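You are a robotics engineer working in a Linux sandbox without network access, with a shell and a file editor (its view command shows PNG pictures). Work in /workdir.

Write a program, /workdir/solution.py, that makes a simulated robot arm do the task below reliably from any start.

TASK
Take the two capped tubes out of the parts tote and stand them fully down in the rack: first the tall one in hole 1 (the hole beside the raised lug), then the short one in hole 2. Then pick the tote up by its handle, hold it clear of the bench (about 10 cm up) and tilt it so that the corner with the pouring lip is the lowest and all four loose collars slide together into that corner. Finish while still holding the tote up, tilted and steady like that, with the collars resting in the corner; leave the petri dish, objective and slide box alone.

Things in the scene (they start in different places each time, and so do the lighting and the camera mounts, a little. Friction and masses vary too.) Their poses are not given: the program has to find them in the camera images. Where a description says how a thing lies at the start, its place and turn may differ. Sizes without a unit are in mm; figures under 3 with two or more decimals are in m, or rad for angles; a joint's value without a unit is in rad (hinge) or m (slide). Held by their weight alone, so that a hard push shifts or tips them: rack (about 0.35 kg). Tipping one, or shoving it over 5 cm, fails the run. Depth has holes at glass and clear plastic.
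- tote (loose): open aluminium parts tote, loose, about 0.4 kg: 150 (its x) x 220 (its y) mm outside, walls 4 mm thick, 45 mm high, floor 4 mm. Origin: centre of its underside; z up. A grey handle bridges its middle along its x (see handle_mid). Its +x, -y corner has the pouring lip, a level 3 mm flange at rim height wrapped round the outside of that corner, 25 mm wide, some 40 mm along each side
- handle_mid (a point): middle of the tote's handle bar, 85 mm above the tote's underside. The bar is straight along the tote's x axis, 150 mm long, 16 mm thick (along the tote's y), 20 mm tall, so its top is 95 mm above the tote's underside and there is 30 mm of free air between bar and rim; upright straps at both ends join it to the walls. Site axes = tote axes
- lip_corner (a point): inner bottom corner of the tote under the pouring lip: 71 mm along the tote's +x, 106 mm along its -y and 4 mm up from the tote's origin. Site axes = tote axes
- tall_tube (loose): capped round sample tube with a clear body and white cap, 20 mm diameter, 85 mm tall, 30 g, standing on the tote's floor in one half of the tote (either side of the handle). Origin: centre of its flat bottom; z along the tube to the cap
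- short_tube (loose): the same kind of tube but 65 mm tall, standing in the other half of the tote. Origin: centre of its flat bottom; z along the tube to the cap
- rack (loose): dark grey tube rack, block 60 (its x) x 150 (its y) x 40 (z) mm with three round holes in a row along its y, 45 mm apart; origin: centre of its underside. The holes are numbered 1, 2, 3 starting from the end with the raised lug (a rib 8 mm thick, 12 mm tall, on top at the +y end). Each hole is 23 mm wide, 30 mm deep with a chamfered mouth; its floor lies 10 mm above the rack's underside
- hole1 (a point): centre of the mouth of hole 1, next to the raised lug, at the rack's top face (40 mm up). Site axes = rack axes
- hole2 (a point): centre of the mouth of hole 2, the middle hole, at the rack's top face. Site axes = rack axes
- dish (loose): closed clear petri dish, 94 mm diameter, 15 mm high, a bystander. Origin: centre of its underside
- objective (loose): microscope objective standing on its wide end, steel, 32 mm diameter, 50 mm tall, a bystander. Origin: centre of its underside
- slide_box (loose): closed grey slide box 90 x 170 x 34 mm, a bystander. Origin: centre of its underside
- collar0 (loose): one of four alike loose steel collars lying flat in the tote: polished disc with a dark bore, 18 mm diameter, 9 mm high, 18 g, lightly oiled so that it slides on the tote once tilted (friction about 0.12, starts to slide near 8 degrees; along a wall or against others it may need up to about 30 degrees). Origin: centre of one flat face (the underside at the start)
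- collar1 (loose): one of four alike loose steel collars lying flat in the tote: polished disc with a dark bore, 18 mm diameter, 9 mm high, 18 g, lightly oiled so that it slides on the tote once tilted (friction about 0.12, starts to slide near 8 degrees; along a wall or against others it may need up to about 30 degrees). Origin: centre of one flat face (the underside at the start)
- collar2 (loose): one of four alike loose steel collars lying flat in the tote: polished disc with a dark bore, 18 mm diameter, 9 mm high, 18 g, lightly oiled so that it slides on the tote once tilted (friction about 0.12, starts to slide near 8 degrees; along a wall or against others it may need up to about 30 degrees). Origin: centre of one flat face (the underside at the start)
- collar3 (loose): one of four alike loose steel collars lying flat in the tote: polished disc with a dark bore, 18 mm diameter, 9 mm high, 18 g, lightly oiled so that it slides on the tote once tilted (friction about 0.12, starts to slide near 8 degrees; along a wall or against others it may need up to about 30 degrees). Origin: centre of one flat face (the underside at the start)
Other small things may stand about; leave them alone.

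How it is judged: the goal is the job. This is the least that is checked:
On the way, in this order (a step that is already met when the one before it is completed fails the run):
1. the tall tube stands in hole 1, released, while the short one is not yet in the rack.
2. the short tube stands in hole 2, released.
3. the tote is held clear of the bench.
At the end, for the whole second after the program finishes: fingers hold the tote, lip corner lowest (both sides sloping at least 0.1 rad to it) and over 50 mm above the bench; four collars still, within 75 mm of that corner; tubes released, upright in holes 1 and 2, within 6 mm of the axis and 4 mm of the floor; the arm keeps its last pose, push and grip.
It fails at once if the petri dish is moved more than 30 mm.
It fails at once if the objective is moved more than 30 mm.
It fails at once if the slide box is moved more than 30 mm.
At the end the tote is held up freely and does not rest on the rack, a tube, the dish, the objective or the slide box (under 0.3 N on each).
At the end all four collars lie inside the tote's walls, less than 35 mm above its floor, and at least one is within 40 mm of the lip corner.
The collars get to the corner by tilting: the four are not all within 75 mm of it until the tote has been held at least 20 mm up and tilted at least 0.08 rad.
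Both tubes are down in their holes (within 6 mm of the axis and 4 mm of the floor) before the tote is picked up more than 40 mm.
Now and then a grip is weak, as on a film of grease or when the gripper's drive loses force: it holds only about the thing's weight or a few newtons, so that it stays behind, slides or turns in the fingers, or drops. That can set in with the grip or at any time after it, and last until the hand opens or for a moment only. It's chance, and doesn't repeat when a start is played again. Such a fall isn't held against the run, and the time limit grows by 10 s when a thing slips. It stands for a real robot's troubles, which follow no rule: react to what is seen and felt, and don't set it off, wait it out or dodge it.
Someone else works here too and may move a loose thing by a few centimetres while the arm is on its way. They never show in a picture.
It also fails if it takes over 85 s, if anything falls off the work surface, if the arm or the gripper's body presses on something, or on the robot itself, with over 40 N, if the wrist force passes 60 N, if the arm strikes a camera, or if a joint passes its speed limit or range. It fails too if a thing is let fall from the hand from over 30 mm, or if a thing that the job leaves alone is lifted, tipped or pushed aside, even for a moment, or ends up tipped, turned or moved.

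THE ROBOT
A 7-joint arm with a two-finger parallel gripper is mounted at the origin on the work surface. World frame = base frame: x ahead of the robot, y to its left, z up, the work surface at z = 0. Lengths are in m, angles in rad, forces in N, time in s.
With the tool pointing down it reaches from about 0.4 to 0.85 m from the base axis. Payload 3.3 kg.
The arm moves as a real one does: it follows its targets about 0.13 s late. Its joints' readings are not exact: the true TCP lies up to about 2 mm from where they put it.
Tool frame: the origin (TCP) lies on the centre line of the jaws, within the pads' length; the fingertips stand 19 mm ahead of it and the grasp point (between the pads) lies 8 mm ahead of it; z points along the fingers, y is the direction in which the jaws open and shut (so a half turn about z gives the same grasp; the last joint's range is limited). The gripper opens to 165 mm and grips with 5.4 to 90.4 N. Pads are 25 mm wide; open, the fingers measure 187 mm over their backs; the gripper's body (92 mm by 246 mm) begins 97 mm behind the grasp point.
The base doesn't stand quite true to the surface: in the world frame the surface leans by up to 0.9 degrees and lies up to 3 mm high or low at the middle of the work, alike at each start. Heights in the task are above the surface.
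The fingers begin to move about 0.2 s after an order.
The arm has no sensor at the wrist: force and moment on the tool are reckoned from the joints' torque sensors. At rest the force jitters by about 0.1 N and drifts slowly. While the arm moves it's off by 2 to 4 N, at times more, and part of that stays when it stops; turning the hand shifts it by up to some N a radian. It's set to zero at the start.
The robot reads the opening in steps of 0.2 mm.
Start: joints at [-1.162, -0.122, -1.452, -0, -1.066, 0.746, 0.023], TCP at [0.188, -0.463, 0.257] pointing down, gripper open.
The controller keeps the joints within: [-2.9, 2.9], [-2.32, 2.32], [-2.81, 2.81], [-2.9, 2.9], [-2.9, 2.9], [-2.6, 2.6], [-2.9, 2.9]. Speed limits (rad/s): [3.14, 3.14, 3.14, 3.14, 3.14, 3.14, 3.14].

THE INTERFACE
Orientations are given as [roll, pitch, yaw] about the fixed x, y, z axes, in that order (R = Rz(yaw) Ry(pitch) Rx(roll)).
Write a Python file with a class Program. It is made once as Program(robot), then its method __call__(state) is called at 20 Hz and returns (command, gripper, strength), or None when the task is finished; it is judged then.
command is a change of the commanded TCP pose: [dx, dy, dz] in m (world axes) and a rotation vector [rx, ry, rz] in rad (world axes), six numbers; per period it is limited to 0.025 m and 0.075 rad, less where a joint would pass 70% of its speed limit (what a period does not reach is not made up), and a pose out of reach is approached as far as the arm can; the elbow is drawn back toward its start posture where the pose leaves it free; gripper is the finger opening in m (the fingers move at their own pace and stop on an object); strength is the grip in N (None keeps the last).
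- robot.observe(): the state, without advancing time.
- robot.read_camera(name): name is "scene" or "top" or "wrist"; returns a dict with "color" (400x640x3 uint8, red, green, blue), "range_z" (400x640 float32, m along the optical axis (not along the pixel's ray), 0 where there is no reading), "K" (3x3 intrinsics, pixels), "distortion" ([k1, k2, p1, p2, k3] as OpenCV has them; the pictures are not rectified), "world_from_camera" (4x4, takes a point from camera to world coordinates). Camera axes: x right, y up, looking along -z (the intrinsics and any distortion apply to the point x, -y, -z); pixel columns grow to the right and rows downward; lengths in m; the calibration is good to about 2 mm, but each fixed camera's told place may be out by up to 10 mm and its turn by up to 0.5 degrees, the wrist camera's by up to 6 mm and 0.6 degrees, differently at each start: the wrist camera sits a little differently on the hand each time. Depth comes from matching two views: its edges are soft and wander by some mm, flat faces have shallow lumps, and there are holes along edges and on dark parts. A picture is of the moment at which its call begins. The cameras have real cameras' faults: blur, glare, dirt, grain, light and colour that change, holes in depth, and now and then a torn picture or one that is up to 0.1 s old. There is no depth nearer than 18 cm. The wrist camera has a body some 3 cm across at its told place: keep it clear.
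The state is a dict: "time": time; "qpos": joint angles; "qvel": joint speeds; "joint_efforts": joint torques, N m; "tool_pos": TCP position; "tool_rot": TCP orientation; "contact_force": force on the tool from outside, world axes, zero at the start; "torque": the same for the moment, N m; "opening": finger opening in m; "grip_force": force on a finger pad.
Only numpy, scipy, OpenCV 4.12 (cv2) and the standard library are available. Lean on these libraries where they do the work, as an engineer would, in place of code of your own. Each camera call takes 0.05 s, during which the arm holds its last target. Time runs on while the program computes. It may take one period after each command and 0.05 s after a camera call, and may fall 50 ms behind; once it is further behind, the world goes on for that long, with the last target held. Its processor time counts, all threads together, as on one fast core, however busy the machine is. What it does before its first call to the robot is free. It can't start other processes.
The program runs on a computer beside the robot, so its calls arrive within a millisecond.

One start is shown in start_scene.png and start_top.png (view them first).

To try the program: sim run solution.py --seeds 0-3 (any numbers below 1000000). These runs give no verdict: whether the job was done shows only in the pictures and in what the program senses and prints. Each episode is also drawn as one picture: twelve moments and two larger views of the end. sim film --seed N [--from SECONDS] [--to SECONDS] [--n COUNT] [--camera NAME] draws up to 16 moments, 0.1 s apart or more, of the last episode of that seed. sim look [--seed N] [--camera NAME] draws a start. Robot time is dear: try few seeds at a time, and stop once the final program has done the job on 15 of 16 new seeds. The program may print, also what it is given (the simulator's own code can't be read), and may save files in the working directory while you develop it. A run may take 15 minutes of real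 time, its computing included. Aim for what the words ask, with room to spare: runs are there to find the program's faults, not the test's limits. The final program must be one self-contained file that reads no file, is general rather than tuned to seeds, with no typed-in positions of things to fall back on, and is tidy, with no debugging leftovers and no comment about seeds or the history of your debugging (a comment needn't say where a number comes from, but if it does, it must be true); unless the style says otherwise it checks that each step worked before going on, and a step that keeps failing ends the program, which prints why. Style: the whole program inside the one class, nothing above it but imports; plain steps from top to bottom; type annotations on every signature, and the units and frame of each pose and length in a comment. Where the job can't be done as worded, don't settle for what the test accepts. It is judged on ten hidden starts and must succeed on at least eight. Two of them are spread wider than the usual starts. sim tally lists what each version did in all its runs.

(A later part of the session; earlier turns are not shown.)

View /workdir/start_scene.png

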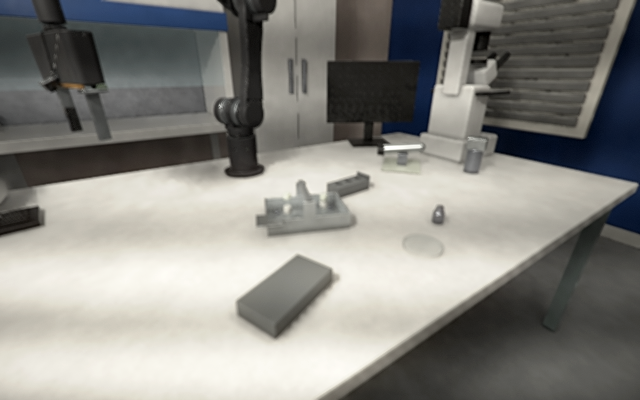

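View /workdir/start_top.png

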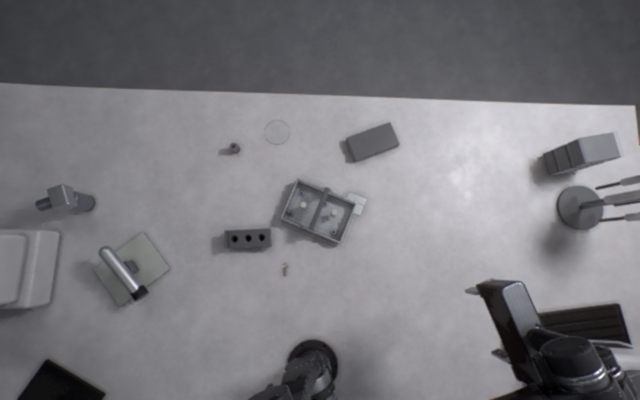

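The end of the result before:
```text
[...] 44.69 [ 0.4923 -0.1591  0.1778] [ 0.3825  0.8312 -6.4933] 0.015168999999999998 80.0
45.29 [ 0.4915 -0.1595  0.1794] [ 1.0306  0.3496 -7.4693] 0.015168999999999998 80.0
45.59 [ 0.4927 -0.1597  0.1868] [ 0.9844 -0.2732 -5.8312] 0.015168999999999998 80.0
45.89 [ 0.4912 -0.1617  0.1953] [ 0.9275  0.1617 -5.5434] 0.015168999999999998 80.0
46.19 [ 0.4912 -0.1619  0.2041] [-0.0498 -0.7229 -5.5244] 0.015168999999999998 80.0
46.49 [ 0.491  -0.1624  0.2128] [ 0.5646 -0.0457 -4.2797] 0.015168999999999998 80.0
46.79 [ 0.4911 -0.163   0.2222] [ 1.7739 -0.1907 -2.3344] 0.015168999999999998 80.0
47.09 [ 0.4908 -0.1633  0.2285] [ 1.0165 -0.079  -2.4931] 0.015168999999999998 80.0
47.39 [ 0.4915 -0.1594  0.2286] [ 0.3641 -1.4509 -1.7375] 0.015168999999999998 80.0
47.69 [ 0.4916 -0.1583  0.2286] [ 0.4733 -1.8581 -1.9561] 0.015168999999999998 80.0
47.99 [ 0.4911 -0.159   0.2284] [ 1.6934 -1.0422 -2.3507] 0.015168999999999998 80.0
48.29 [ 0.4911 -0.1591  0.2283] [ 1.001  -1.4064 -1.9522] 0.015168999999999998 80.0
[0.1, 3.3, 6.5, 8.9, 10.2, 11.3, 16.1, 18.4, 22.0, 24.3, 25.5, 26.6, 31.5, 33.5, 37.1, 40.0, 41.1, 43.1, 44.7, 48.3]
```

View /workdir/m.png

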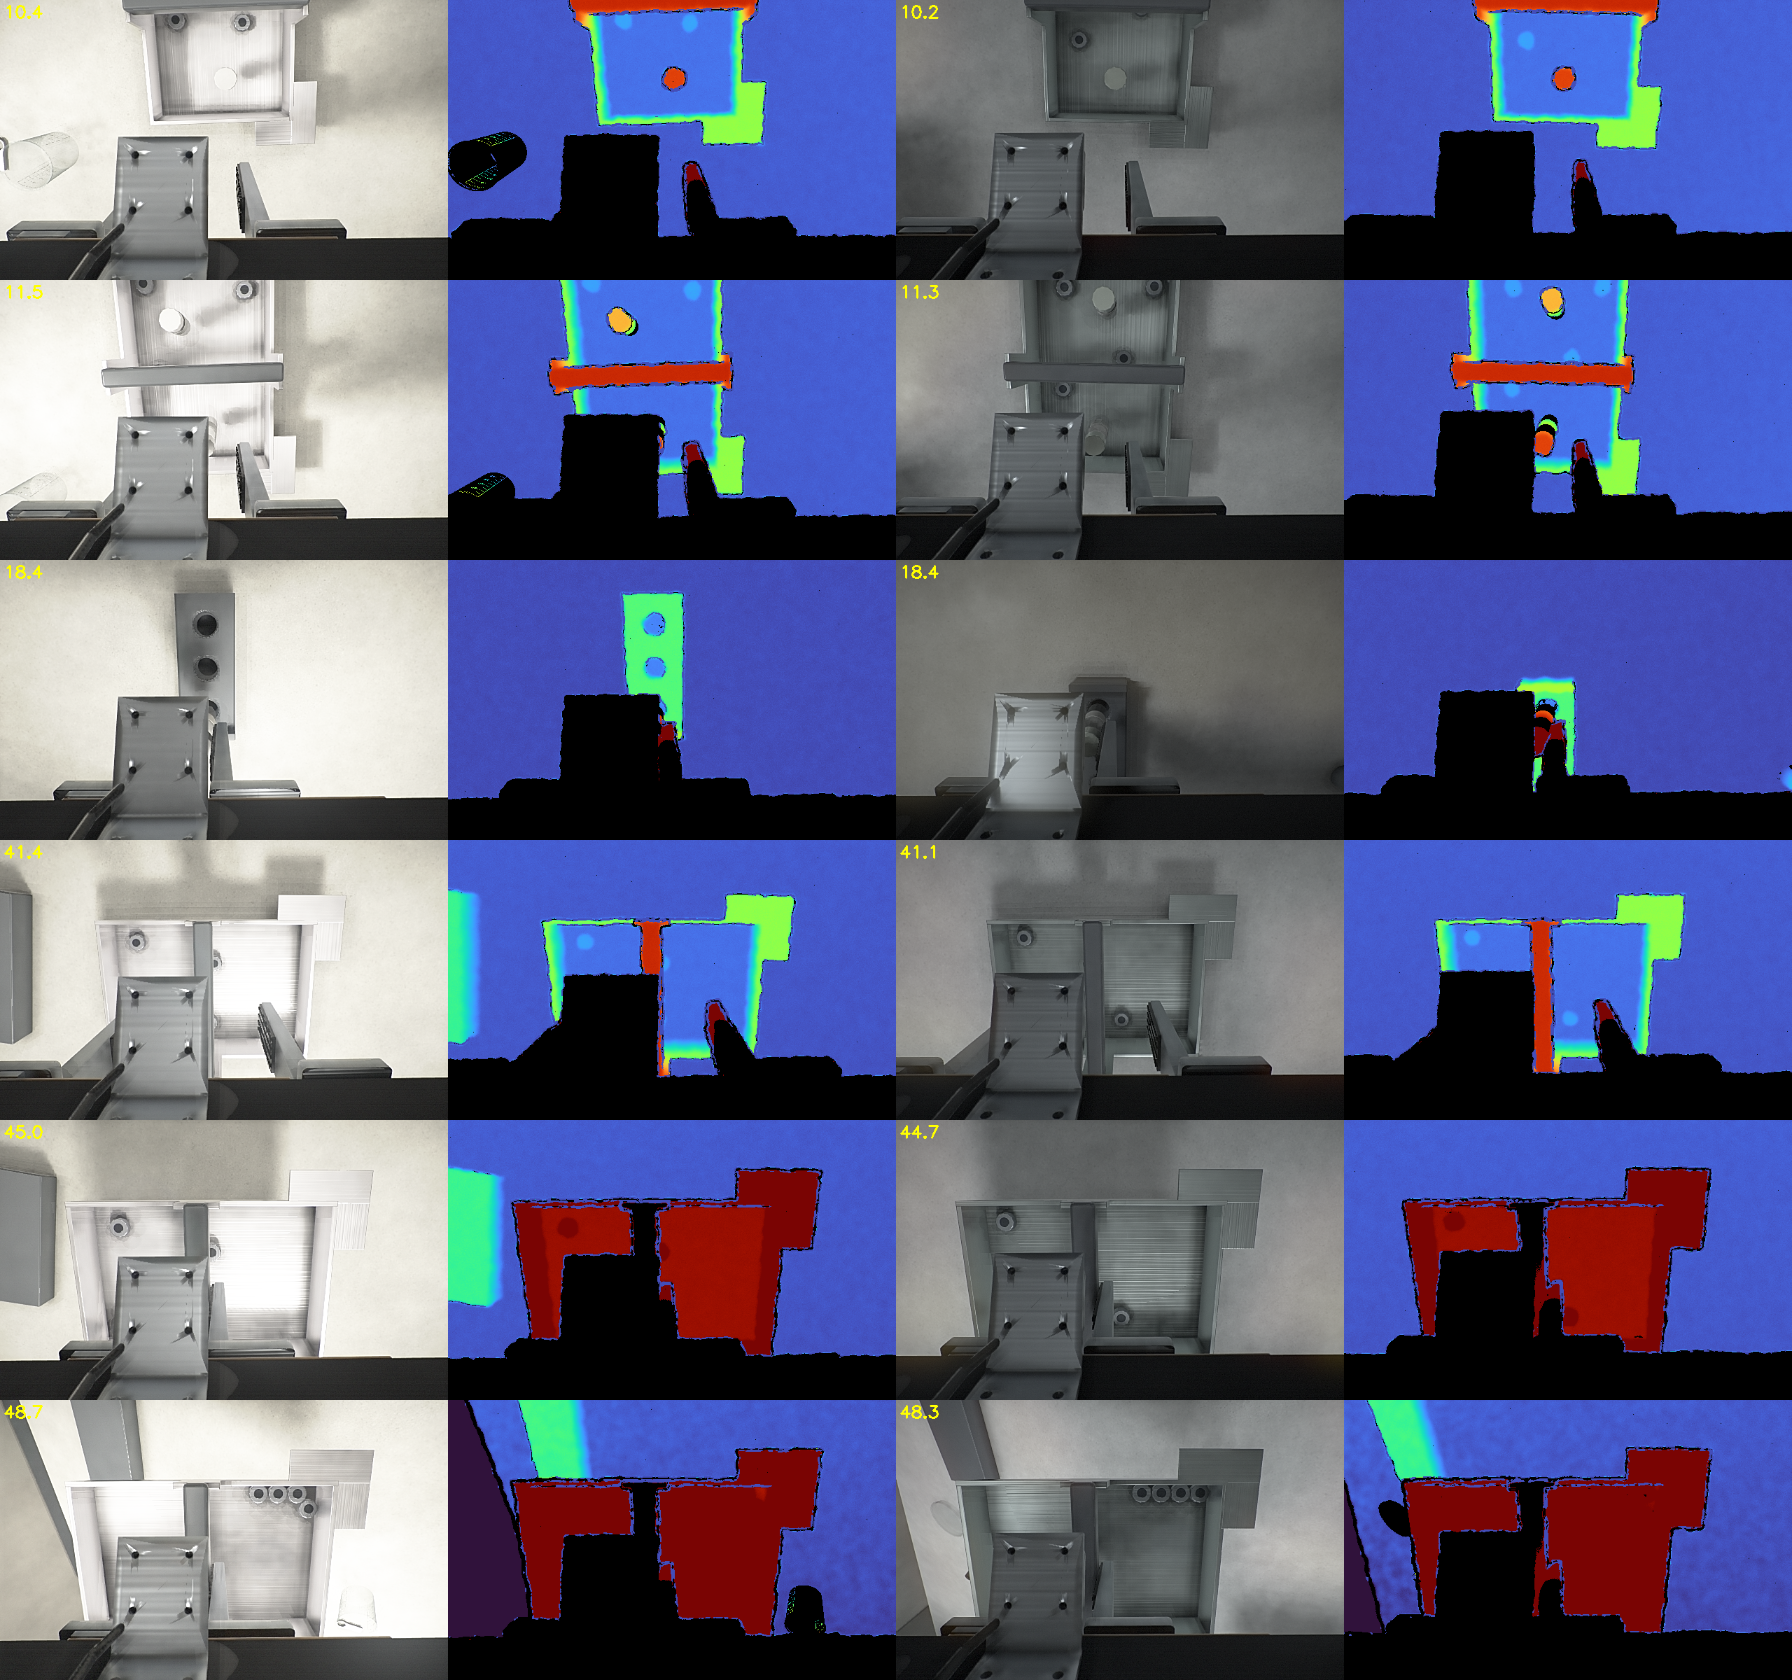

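```bash
cd /workdir; time sim run dev.py --seeds 2-9 > out.txt; grep -v "search\|    rack\|trim\|     cap" out.txt
```

```text
seed 2: ran (47.83 s, 1.52 s of it while the program computed)
  peaks (forces smoothed over 0.04 s; joint_speed as a share of its limit): {'wrist_N': 7.25, 'joint_speed': 0.48}; upsets: ['rack was moved 19 mm at 2.4 s']
  printed:
      0.1 s  tote [ 0.525  -0.09    0.      0.      0.      6.0737] rack [0.605 0.18  0.    0.    0.    0.   ]
      6.5 s  calib slopes [ 0.0143  0.0052 -0.0005 -0.0051] offset [ 0.0044 -0.0009] 0.008115990381039394 rack [ 0.6104  0.1657 -0.0001  0.      0.     -0.0123]
      8.4 s  tote [ 0.5181 -0.0916  0.0012  0.      0.      6.0677] cap [ 0.5345 -0.0325  0.09  ]
      9.8 s  cap [ 0.5339 -0.0312  0.0897]
     12.6 s  closed 0.019503 19.99961569905281
     14.9 s  hole [0.6116 0.2107 0.0399] opening 0.019503
     18.6 s  inserted False 0.009821977281112546 [-4.3247  2.2972  8.2482]
     20.3 s  cap [0.6111 0.2109 0.095 ] hole [0.612  0.2097 0.0399]
     22.0 s  tote [ 0.5179 -0.0917  0.0012  0.      0.      6.0675] cap [ 0.523  -0.1472  0.0701]
     23.2 s  cap [ 0.522  -0.1479  0.0702]
     26.2 s  closed 0.019503 19.999923706054688
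     28.7 s  hole [0.6107 0.1653 0.04  ] opening 0.019503
     34.0 s  inserted False 0.009962805961284439 [-3.1008 -2.1105  4.9985]
     35.8 s  cap [0.611 0.167 0.075] hole [0.61   0.1652 0.04  ]
     41.0 s  closed 0.015168999999999998 79.99808549880981
     46.5 s  end [ 0.5183 -0.0897  0.2303  0.4706  0.3017  2.9293] [ 0.518  -0.0913  0.2298  0.4714  0.3022  2.9263] [-0.4359  0.3269 -1.1247  0.3546 -1.0533  1.084  -0.1045]
    data/run_214790738.pk
seed 3: ran (49.88 s, 1.53 s of it while the program computed)
  peaks (forces smoothed over 0.04 s; joint_speed as a share of its limit): {'wrist_N': 9.34, 'joint_speed': 0.47}; upsets: ['rack was moved 25 mm at 2.3 s']
  printed:
      0.1 s  tote [ 0.53   -0.165   0.      0.      0.      2.1991] rack [0.48 0.31 0.   0.   0.   0.  ]
      6.7 s  calib slopes [0.0131 0.0061 0.0024 0.0043] offset [-0.      0.0005] 0.005159217898079655 rack [ 0.4667  0.3374 -0.      0.      0.     -0.026 ]
      8.9 s  tote [ 0.529  -0.1576  0.002   0.      0.      2.1937] cap [ 0.4826 -0.188   0.0911]
     10.5 s  cap [ 0.4806 -0.1881  0.0914]
     13.6 s  closed 0.019503 19.999932199716568
     16.7 s  hole [0.4678 0.3824 0.0399] opening 0.019503
     20.8 s  inserted False 0.010099201879369343 [-3.4914 -3.3009  7.1887]
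     22.5 s  cap [0.4675 0.383  0.0951] hole [0.4679 0.3819 0.04  ]
     25.0 s  tote [ 0.5286 -0.1574  0.0019  0.      0.      2.1936] cap [ 0.5793 -0.1417  0.071 ]
     26.2 s  cap [ 0.5807 -0.1415  0.071 ]
     29.2 s  closed 0.019503 20.000102072954178
     32.1 s  hole [0.4667 0.3373 0.0399] opening 0.019503
     35.9 s  inserted False 0.010276520190309217 [-2.5421 -3.7855  8.6032]
     37.8 s  cap [0.4663 0.338  0.0752] hole [0.4674 0.3373 0.0402]
     43.2 s  closed 0.015366 79.99597191810608
     48.5 s  end [ 0.5282 -0.157   0.2295 -0.5528  0.0932  5.3332] [ 0.529  -0.1573  0.2298 -0.5524  0.0919  5.3329] [ 0.1711  0.0287 -1.5081 -0.5328 -1.0298  0.7356 -2.0796]
    data/run_214796084.pk
seed 4: ran (53.24 s, 1.49 s of it while the program computed)
  peaks (forces smoothed over 0.04 s; joint_speed as a share of its limit): {'wrist_N': 8.03, 'joint_speed': 0.48}
  printed:
      0.1 s  tote [ 0.52   -0.255   0.      0.      0.      3.9794] rack [0.585  0.325  0.     0.     0.     3.1416]
      6.7 s  calib slopes [0.0134 0.0057 0.0029 0.0017] offset [-0.0008  0.0011] 0.013182615669144082 rack [0.5877 0.318  0.0001 0.     0.     6.2879]
      9.6 s  tote [ 0.5307 -0.2499  0.002   0.      0.      4.0156] cap [ 0.4874 -0.2167  0.0911]
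     10.8 s  cap [ 0.4863 -0.216   0.0916]
     13.5 s  closed 0.019503 19.994696974754333
     17.0 s  hole [0.5878 0.3626 0.0393] opening 0.019503
     20.8 s  inserted False 0.010419288648678568 [-0.6724  1.411   8.6876]
     22.7 s  cap [0.5873 0.3621 0.0948] hole [0.5876 0.3625 0.0396]
     25.3 s  tote [ 0.5303 -0.2504  0.0019  0.      0.      4.0104] cap [ 0.5712 -0.2885  0.0714]
     26.5 s  cap [ 0.5715 -0.2891  0.0717]
     30.5 s  closed 0.019503 19.94233419187367
     34.1 s  hole [0.5877 0.3178 0.0394] opening 0.019503
     38.8 s  inserted False 0.010764383294563522 [0.278  2.4671 3.5632]
     40.7 s  cap [0.5873 0.3166 0.0747] hole [0.5877 0.3171 0.0397]
     46.5 s  closed 0.014972 79.97987462498713
     51.9 s  end [ 0.5306 -0.2504  0.2308  0.048  -0.5593  0.8721] [ 0.5303 -0.2503  0.2296  0.0488 -0.5579  0.8726] [-0.7642 -0.3524 -1.8389  0.4432 -0.9216  0.361   1.46  ]
    data/run_214795165.pk
seed 5: ran (50.43 s, 1.52 s of it while the program computed)
  peaks (forces smoothed over 0.04 s; joint_speed as a share of its limit): {'wrist_N': 7.95, 'joint_speed': 0.54}
  printed:
      0.1 s  tote [ 0.585  -0.005   0.      0.      0.      0.6283] rack [0.37   0.32   0.     0.     0.     2.9322]
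      6.2 s  calib slopes [ 0.0128  0.0063 -0.0007 -0.0013] offset [-0.004  -0.0014] 0.0081940126180226 rack [ 0.3689  0.3134 -0.0007  0.      0.      6.054 ]
      8.3 s  tote [ 0.5822 -0.0054  0.0009  0.      0.      0.6271] cap [0.5392 0.0228 0.0899]
      9.6 s  cap [0.5377 0.0241 0.0892]
     12.4 s  closed 0.019503 19.99107040464878
     15.9 s  hole [0.3784 0.357  0.0397] opening 0.019503
     19.7 s  inserted False 0.00925789825998044 [ 1.0459 -7.9878  7.0878]
     21.5 s  cap [0.3791 0.3584 0.0946] hole [0.3787 0.3568 0.0397]
     23.6 s  tote [ 0.582  -0.0052  0.001   0.      0.      0.6311] cap [ 0.6199 -0.0325  0.0701]
     24.8 s  cap [ 0.6203 -0.0341  0.0694]
     29.5 s  closed 0.019503 19.999840557575226
     32.5 s  hole [0.3686 0.313  0.0399] opening 0.019503
     36.6 s  inserted False 0.0096639669684861 [-0.4009 -7.4944  9.4725]
     38.5 s  cap [0.369  0.3148 0.0747] hole [0.3664 0.3063 0.0399]
     43.2 s  closed 0.015168999999999998 79.99147595124668
     49.0 s  end [ 0.5816 -0.0048  0.2298  0.0896  0.553   3.7679] [ 0.582  -0.005   0.2299  0.0888  0.5529  3.7677] [-0.0479  0.5932 -0.7929  0.088  -0.9425  1.3561 -0.6363]
    data/run_214793029.pk
seed 6: ran (51.66 s, 1.56 s of it while the program computed)
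  peaks (forces smoothed over 0.04 s; joint_speed as a share of its limit): {'wrist_N': 8.99, 'joint_speed': 0.46}
  printed:
      0.1 s  tote [ 0.585  -0.215   0.      0.      0.      3.0369] rack [0.56   0.315  0.     0.     0.     2.8274]
      6.3 s  calib slopes [0.0135 0.0059 0.0026 0.0024] offset [ 0.0007 -0.001 ] 0.004197952310143063 rack [ 0.5633  0.3161 -0.0005  0.      0.      5.9787]
      8.8 s  tote [ 0.5862 -0.2086  0.0011  0.      0.      3.0831] cap [ 0.571  -0.2682  0.0907]
     10.2 s  cap [ 0.5699 -0.2693  0.0912]
     14.0 s  closed 0.019503 19.996875822544098
     18.0 s  hole [0.5765 0.3587 0.0396] opening 0.019503
     22.1 s  inserted False 0.0102362604925582 [-7.3979 -6.1499  7.6258]
     23.8 s  cap [0.5761 0.3604 0.0953] hole [0.5769 0.3577 0.0399]
     26.2 s  tote [ 0.5861 -0.207   0.0016  0.      0.      3.088 ] cap [ 0.6177 -0.1586  0.0706]
     27.4 s  cap [ 0.6179 -0.1584  0.0708]
     31.2 s  closed 0.019503 19.99682977795601
     34.1 s  hole [0.563 0.316 0.04 ] opening 0.019503
     38.2 s  inserted False 0.011005904562237122 [-7.1989 -7.0839  9.6955]
     40.1 s  cap [0.5618 0.3176 0.0753] hole [0.5626 0.3168 0.0402]
     45.1 s  closed 0.015366 79.99063611030579
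     50.3 s  end [ 0.586  -0.2091  0.2291 -0.4179 -0.3728  3.0843] [ 0.5863 -0.2095  0.2292 -0.4183 -0.3723  3.0835] [-0.0424 -0.2778 -1.7956 -0.4101 -0.8815  0.3465  0.0803]
    data/run_214847648.pk
seed 7: ran (47.65 s, 1.55 s of it while the program computed)
  peaks (forces smoothed over 0.04 s; joint_speed as a share of its limit): {'wrist_N': 8.32, 'joint_speed': 0.48}
  printed:
      0.1 s  tote [ 0.6    -0.135   0.      0.      0.      1.9897] rack [0.5    0.25   0.     0.     0.     6.1785]
      6.5 s  calib slopes [ 0.0136  0.0057  0.0058 -0.0026] offset [0.0007 0.0025] 0.007059849725820318 rack [ 0.5006  0.2516  0.      0.      0.     -0.0264]
      8.5 s  tote [ 0.6014 -0.1332  0.0012  0.      0.      1.9846] cap [ 0.665  -0.1353  0.0906]
      9.8 s  cap [ 0.6658 -0.1369  0.0907]
     13.1 s  closed 0.019503 19.99924823641777
     15.9 s  hole [0.5019 0.2966 0.0399] opening 0.019503
     19.6 s  inserted False 0.010382207458303011 [-5.5452 -1.1938  7.5608]
     21.3 s  cap [0.5022 0.2967 0.0954] hole [0.5011 0.2959 0.0401]
     23.2 s  tote [ 0.6011 -0.1331  0.0012  0.      0.      1.9868] cap [ 0.5558 -0.1368  0.0702]
     24.6 s  cap [ 0.555  -0.1366  0.0706]
     27.6 s  closed 0.019503 19.999521374702454
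     30.3 s  hole [0.5008 0.2515 0.0401] opening 0.019503
     34.0 s  inserted False 0.010111358931156202 [-6.0359 -2.6248  9.0732]
     35.9 s  cap [0.5009 0.2515 0.0753] hole [0.5004 0.2521 0.0402]
     41.0 s  closed 0.015168999999999998 79.98741030693054
     46.3 s  end [ 0.6015 -0.1325  0.23   -0.5222  0.2039  5.125 ] [ 0.6013 -0.1327  0.2302 -0.5217  0.2037  5.1256] [ 0.1562  0.3142 -1.1924 -0.5004 -0.9666  0.9194 -1.9212]
    data/run_214847723.pk
seed 8: ran (49.32 s, 1.52 s of it while the program computed)
  peaks (forces smoothed over 0.04 s; joint_speed as a share of its limit): {'wrist_N': 6.9, 'joint_speed': 0.64}; upsets: ['rack was moved 16 mm at 2.3 s']
  printed:
      0.1 s  tote [0.575  0.025  0.     0.     0.     4.3982] rack [0.395  0.215  0.     0.     0.     6.1785]
      6.3 s  calib slopes [ 0.0135  0.0055  0.0012 -0.0057] offset [0.0015 0.0018] 0.004747482440638965 rack [0.4039 0.2321 0.     0.     0.     6.2018]
      8.8 s  tote [0.5746 0.0294 0.0001 0.     0.     4.3743] cap [0.5165 0.0525 0.089 ]
     10.1 s  cap [0.5145 0.054  0.089 ]
     14.4 s  closed 0.019503 19.942701682448387
     17.3 s  hole [0.4076 0.2772 0.0391] opening 0.019503
     21.4 s  inserted False 0.009490884879186132 [-1.9219  2.2407  5.676 ]
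     23.2 s  cap [0.4067 0.2762 0.0942] hole [0.4079 0.2761 0.0392]
     25.2 s  tote [0.5745 0.0295 0.0001 0.     0.     4.3701] cap [0.6012 0.0311 0.0691]
     26.4 s  cap [0.6012 0.0314 0.0689]
     29.5 s  closed 0.019503 19.988285154104233
     32.3 s  hole [0.4038 0.2321 0.0392] opening 0.019503
     36.0 s  inserted False 0.009435786146903775 [-1.2909  3.3444  6.2442]
     37.9 s  cap [0.4033 0.2315 0.0743] hole [0.404  0.2317 0.0395]
     42.8 s  closed 0.015366 79.98032212257385
     48.0 s  end [ 0.5743  0.0293  0.2309  0.2393 -0.5051  1.2281] [ 0.5746  0.0295  0.2312  0.2399 -0.506   1.2281] [-0.2048 -0.4438 -1.8822  0.3518 -0.9269  0.3197  1.6735]
    data/run_214851214.pk
seed 9: ran (56.53 s, 1.73 s of it while the program computed)
  peaks (forces smoothed over 0.04 s; joint_speed as a share of its limit): {'wrist_N': 16.27, 'joint_speed': 0.49}; upsets: ['rack was moved 22 mm at 2.5 s']
  printed:
      0.1 s  tote [ 0.61   -0.095   0.      0.      0.      3.9794] rack [0.51   0.285  0.     0.     0.     0.2094]
      6.6 s  calib slopes [ 0.0134  0.0057 -0.0065 -0.0022] offset [-0.0004 -0.0022] 0.005982005856615652 rack [0.4766 0.2648 0.     0.     0.     0.1759]
      9.7 s  tote [ 0.5988 -0.0944  0.0007  0.      0.      4.0139] cap [ 0.5655 -0.0585  0.09  ]
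     10.9 s  cap [ 0.564  -0.0571  0.0901]
     14.9 s  closed 0.019503 19.995099306106567
     17.9 s  hole [0.4695 0.3096 0.0393] opening 0.019503
     21.6 s  inserted False 0.010205825472862182 [-1.7866 -1.1337  8.4261]
     23.6 s  cap [0.4691 0.3096 0.0946] hole [0.4693 0.31   0.0396]
     25.6 s  tote [ 0.5986 -0.0942  0.0007  0.      0.      4.0164] cap [ 0.6403 -0.1146  0.07  ]
     26.8 s  cap [ 0.6408 -0.1151  0.0701]
     29.9 s  closed 0.019503 19.986267238855362
     32.0 s  tote [ 0.5982 -0.0942  0.0007  0.      0.      4.0182] cap [ 0.638  -0.1146  0.0699]
     33.2 s  cap [ 0.6385 -0.1148  0.0701]
     36.3 s  closed 0.019503 19.986556470394135
     39.4 s  hole [0.4769 0.2651 0.0394] opening 0.019503
     43.0 s  inserted False 0.013640093770000881 [-1.5199 -1.5091 13.1879]
     44.8 s  cap [0.477  0.265  0.0747] hole [0.4765 0.2652 0.0398]
     50.0 s  closed 0.015366 79.99834656715393
     55.2 s  end [ 0.599  -0.0951  0.2308  0.0488 -0.5583  0.873 ] [ 0.5989 -0.095   0.2306  0.0493 -0.5578  0.8735] [-0.3089 -0.397  -1.8574  0.2351 -0.8776  0.277   1.9238]
    data/run_214865501.pk
seed 2 drawn, picture: /workdir/pics/film_13_2.png
seed 3 drawn, picture: /workdir/pics/film_13_3.png
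seed 4 drawn, picture: /workdir/pics/film_13_4.png
seed 5 drawn, picture: /workdir/pics/film_13_5.png
seed 6 drawn, picture: /workdir/pics/film_13_6.png
seed 7 drawn, picture: /workdir/pics/film_13_7.png
seed 8 drawn, picture: /workdir/pics/film_13_8.png
seed 9 drawn, picture: /workdir/pics/film_13_9.png
8 run

real	2m17.794s
user	0m0.031s
sys	0m0.000s
```

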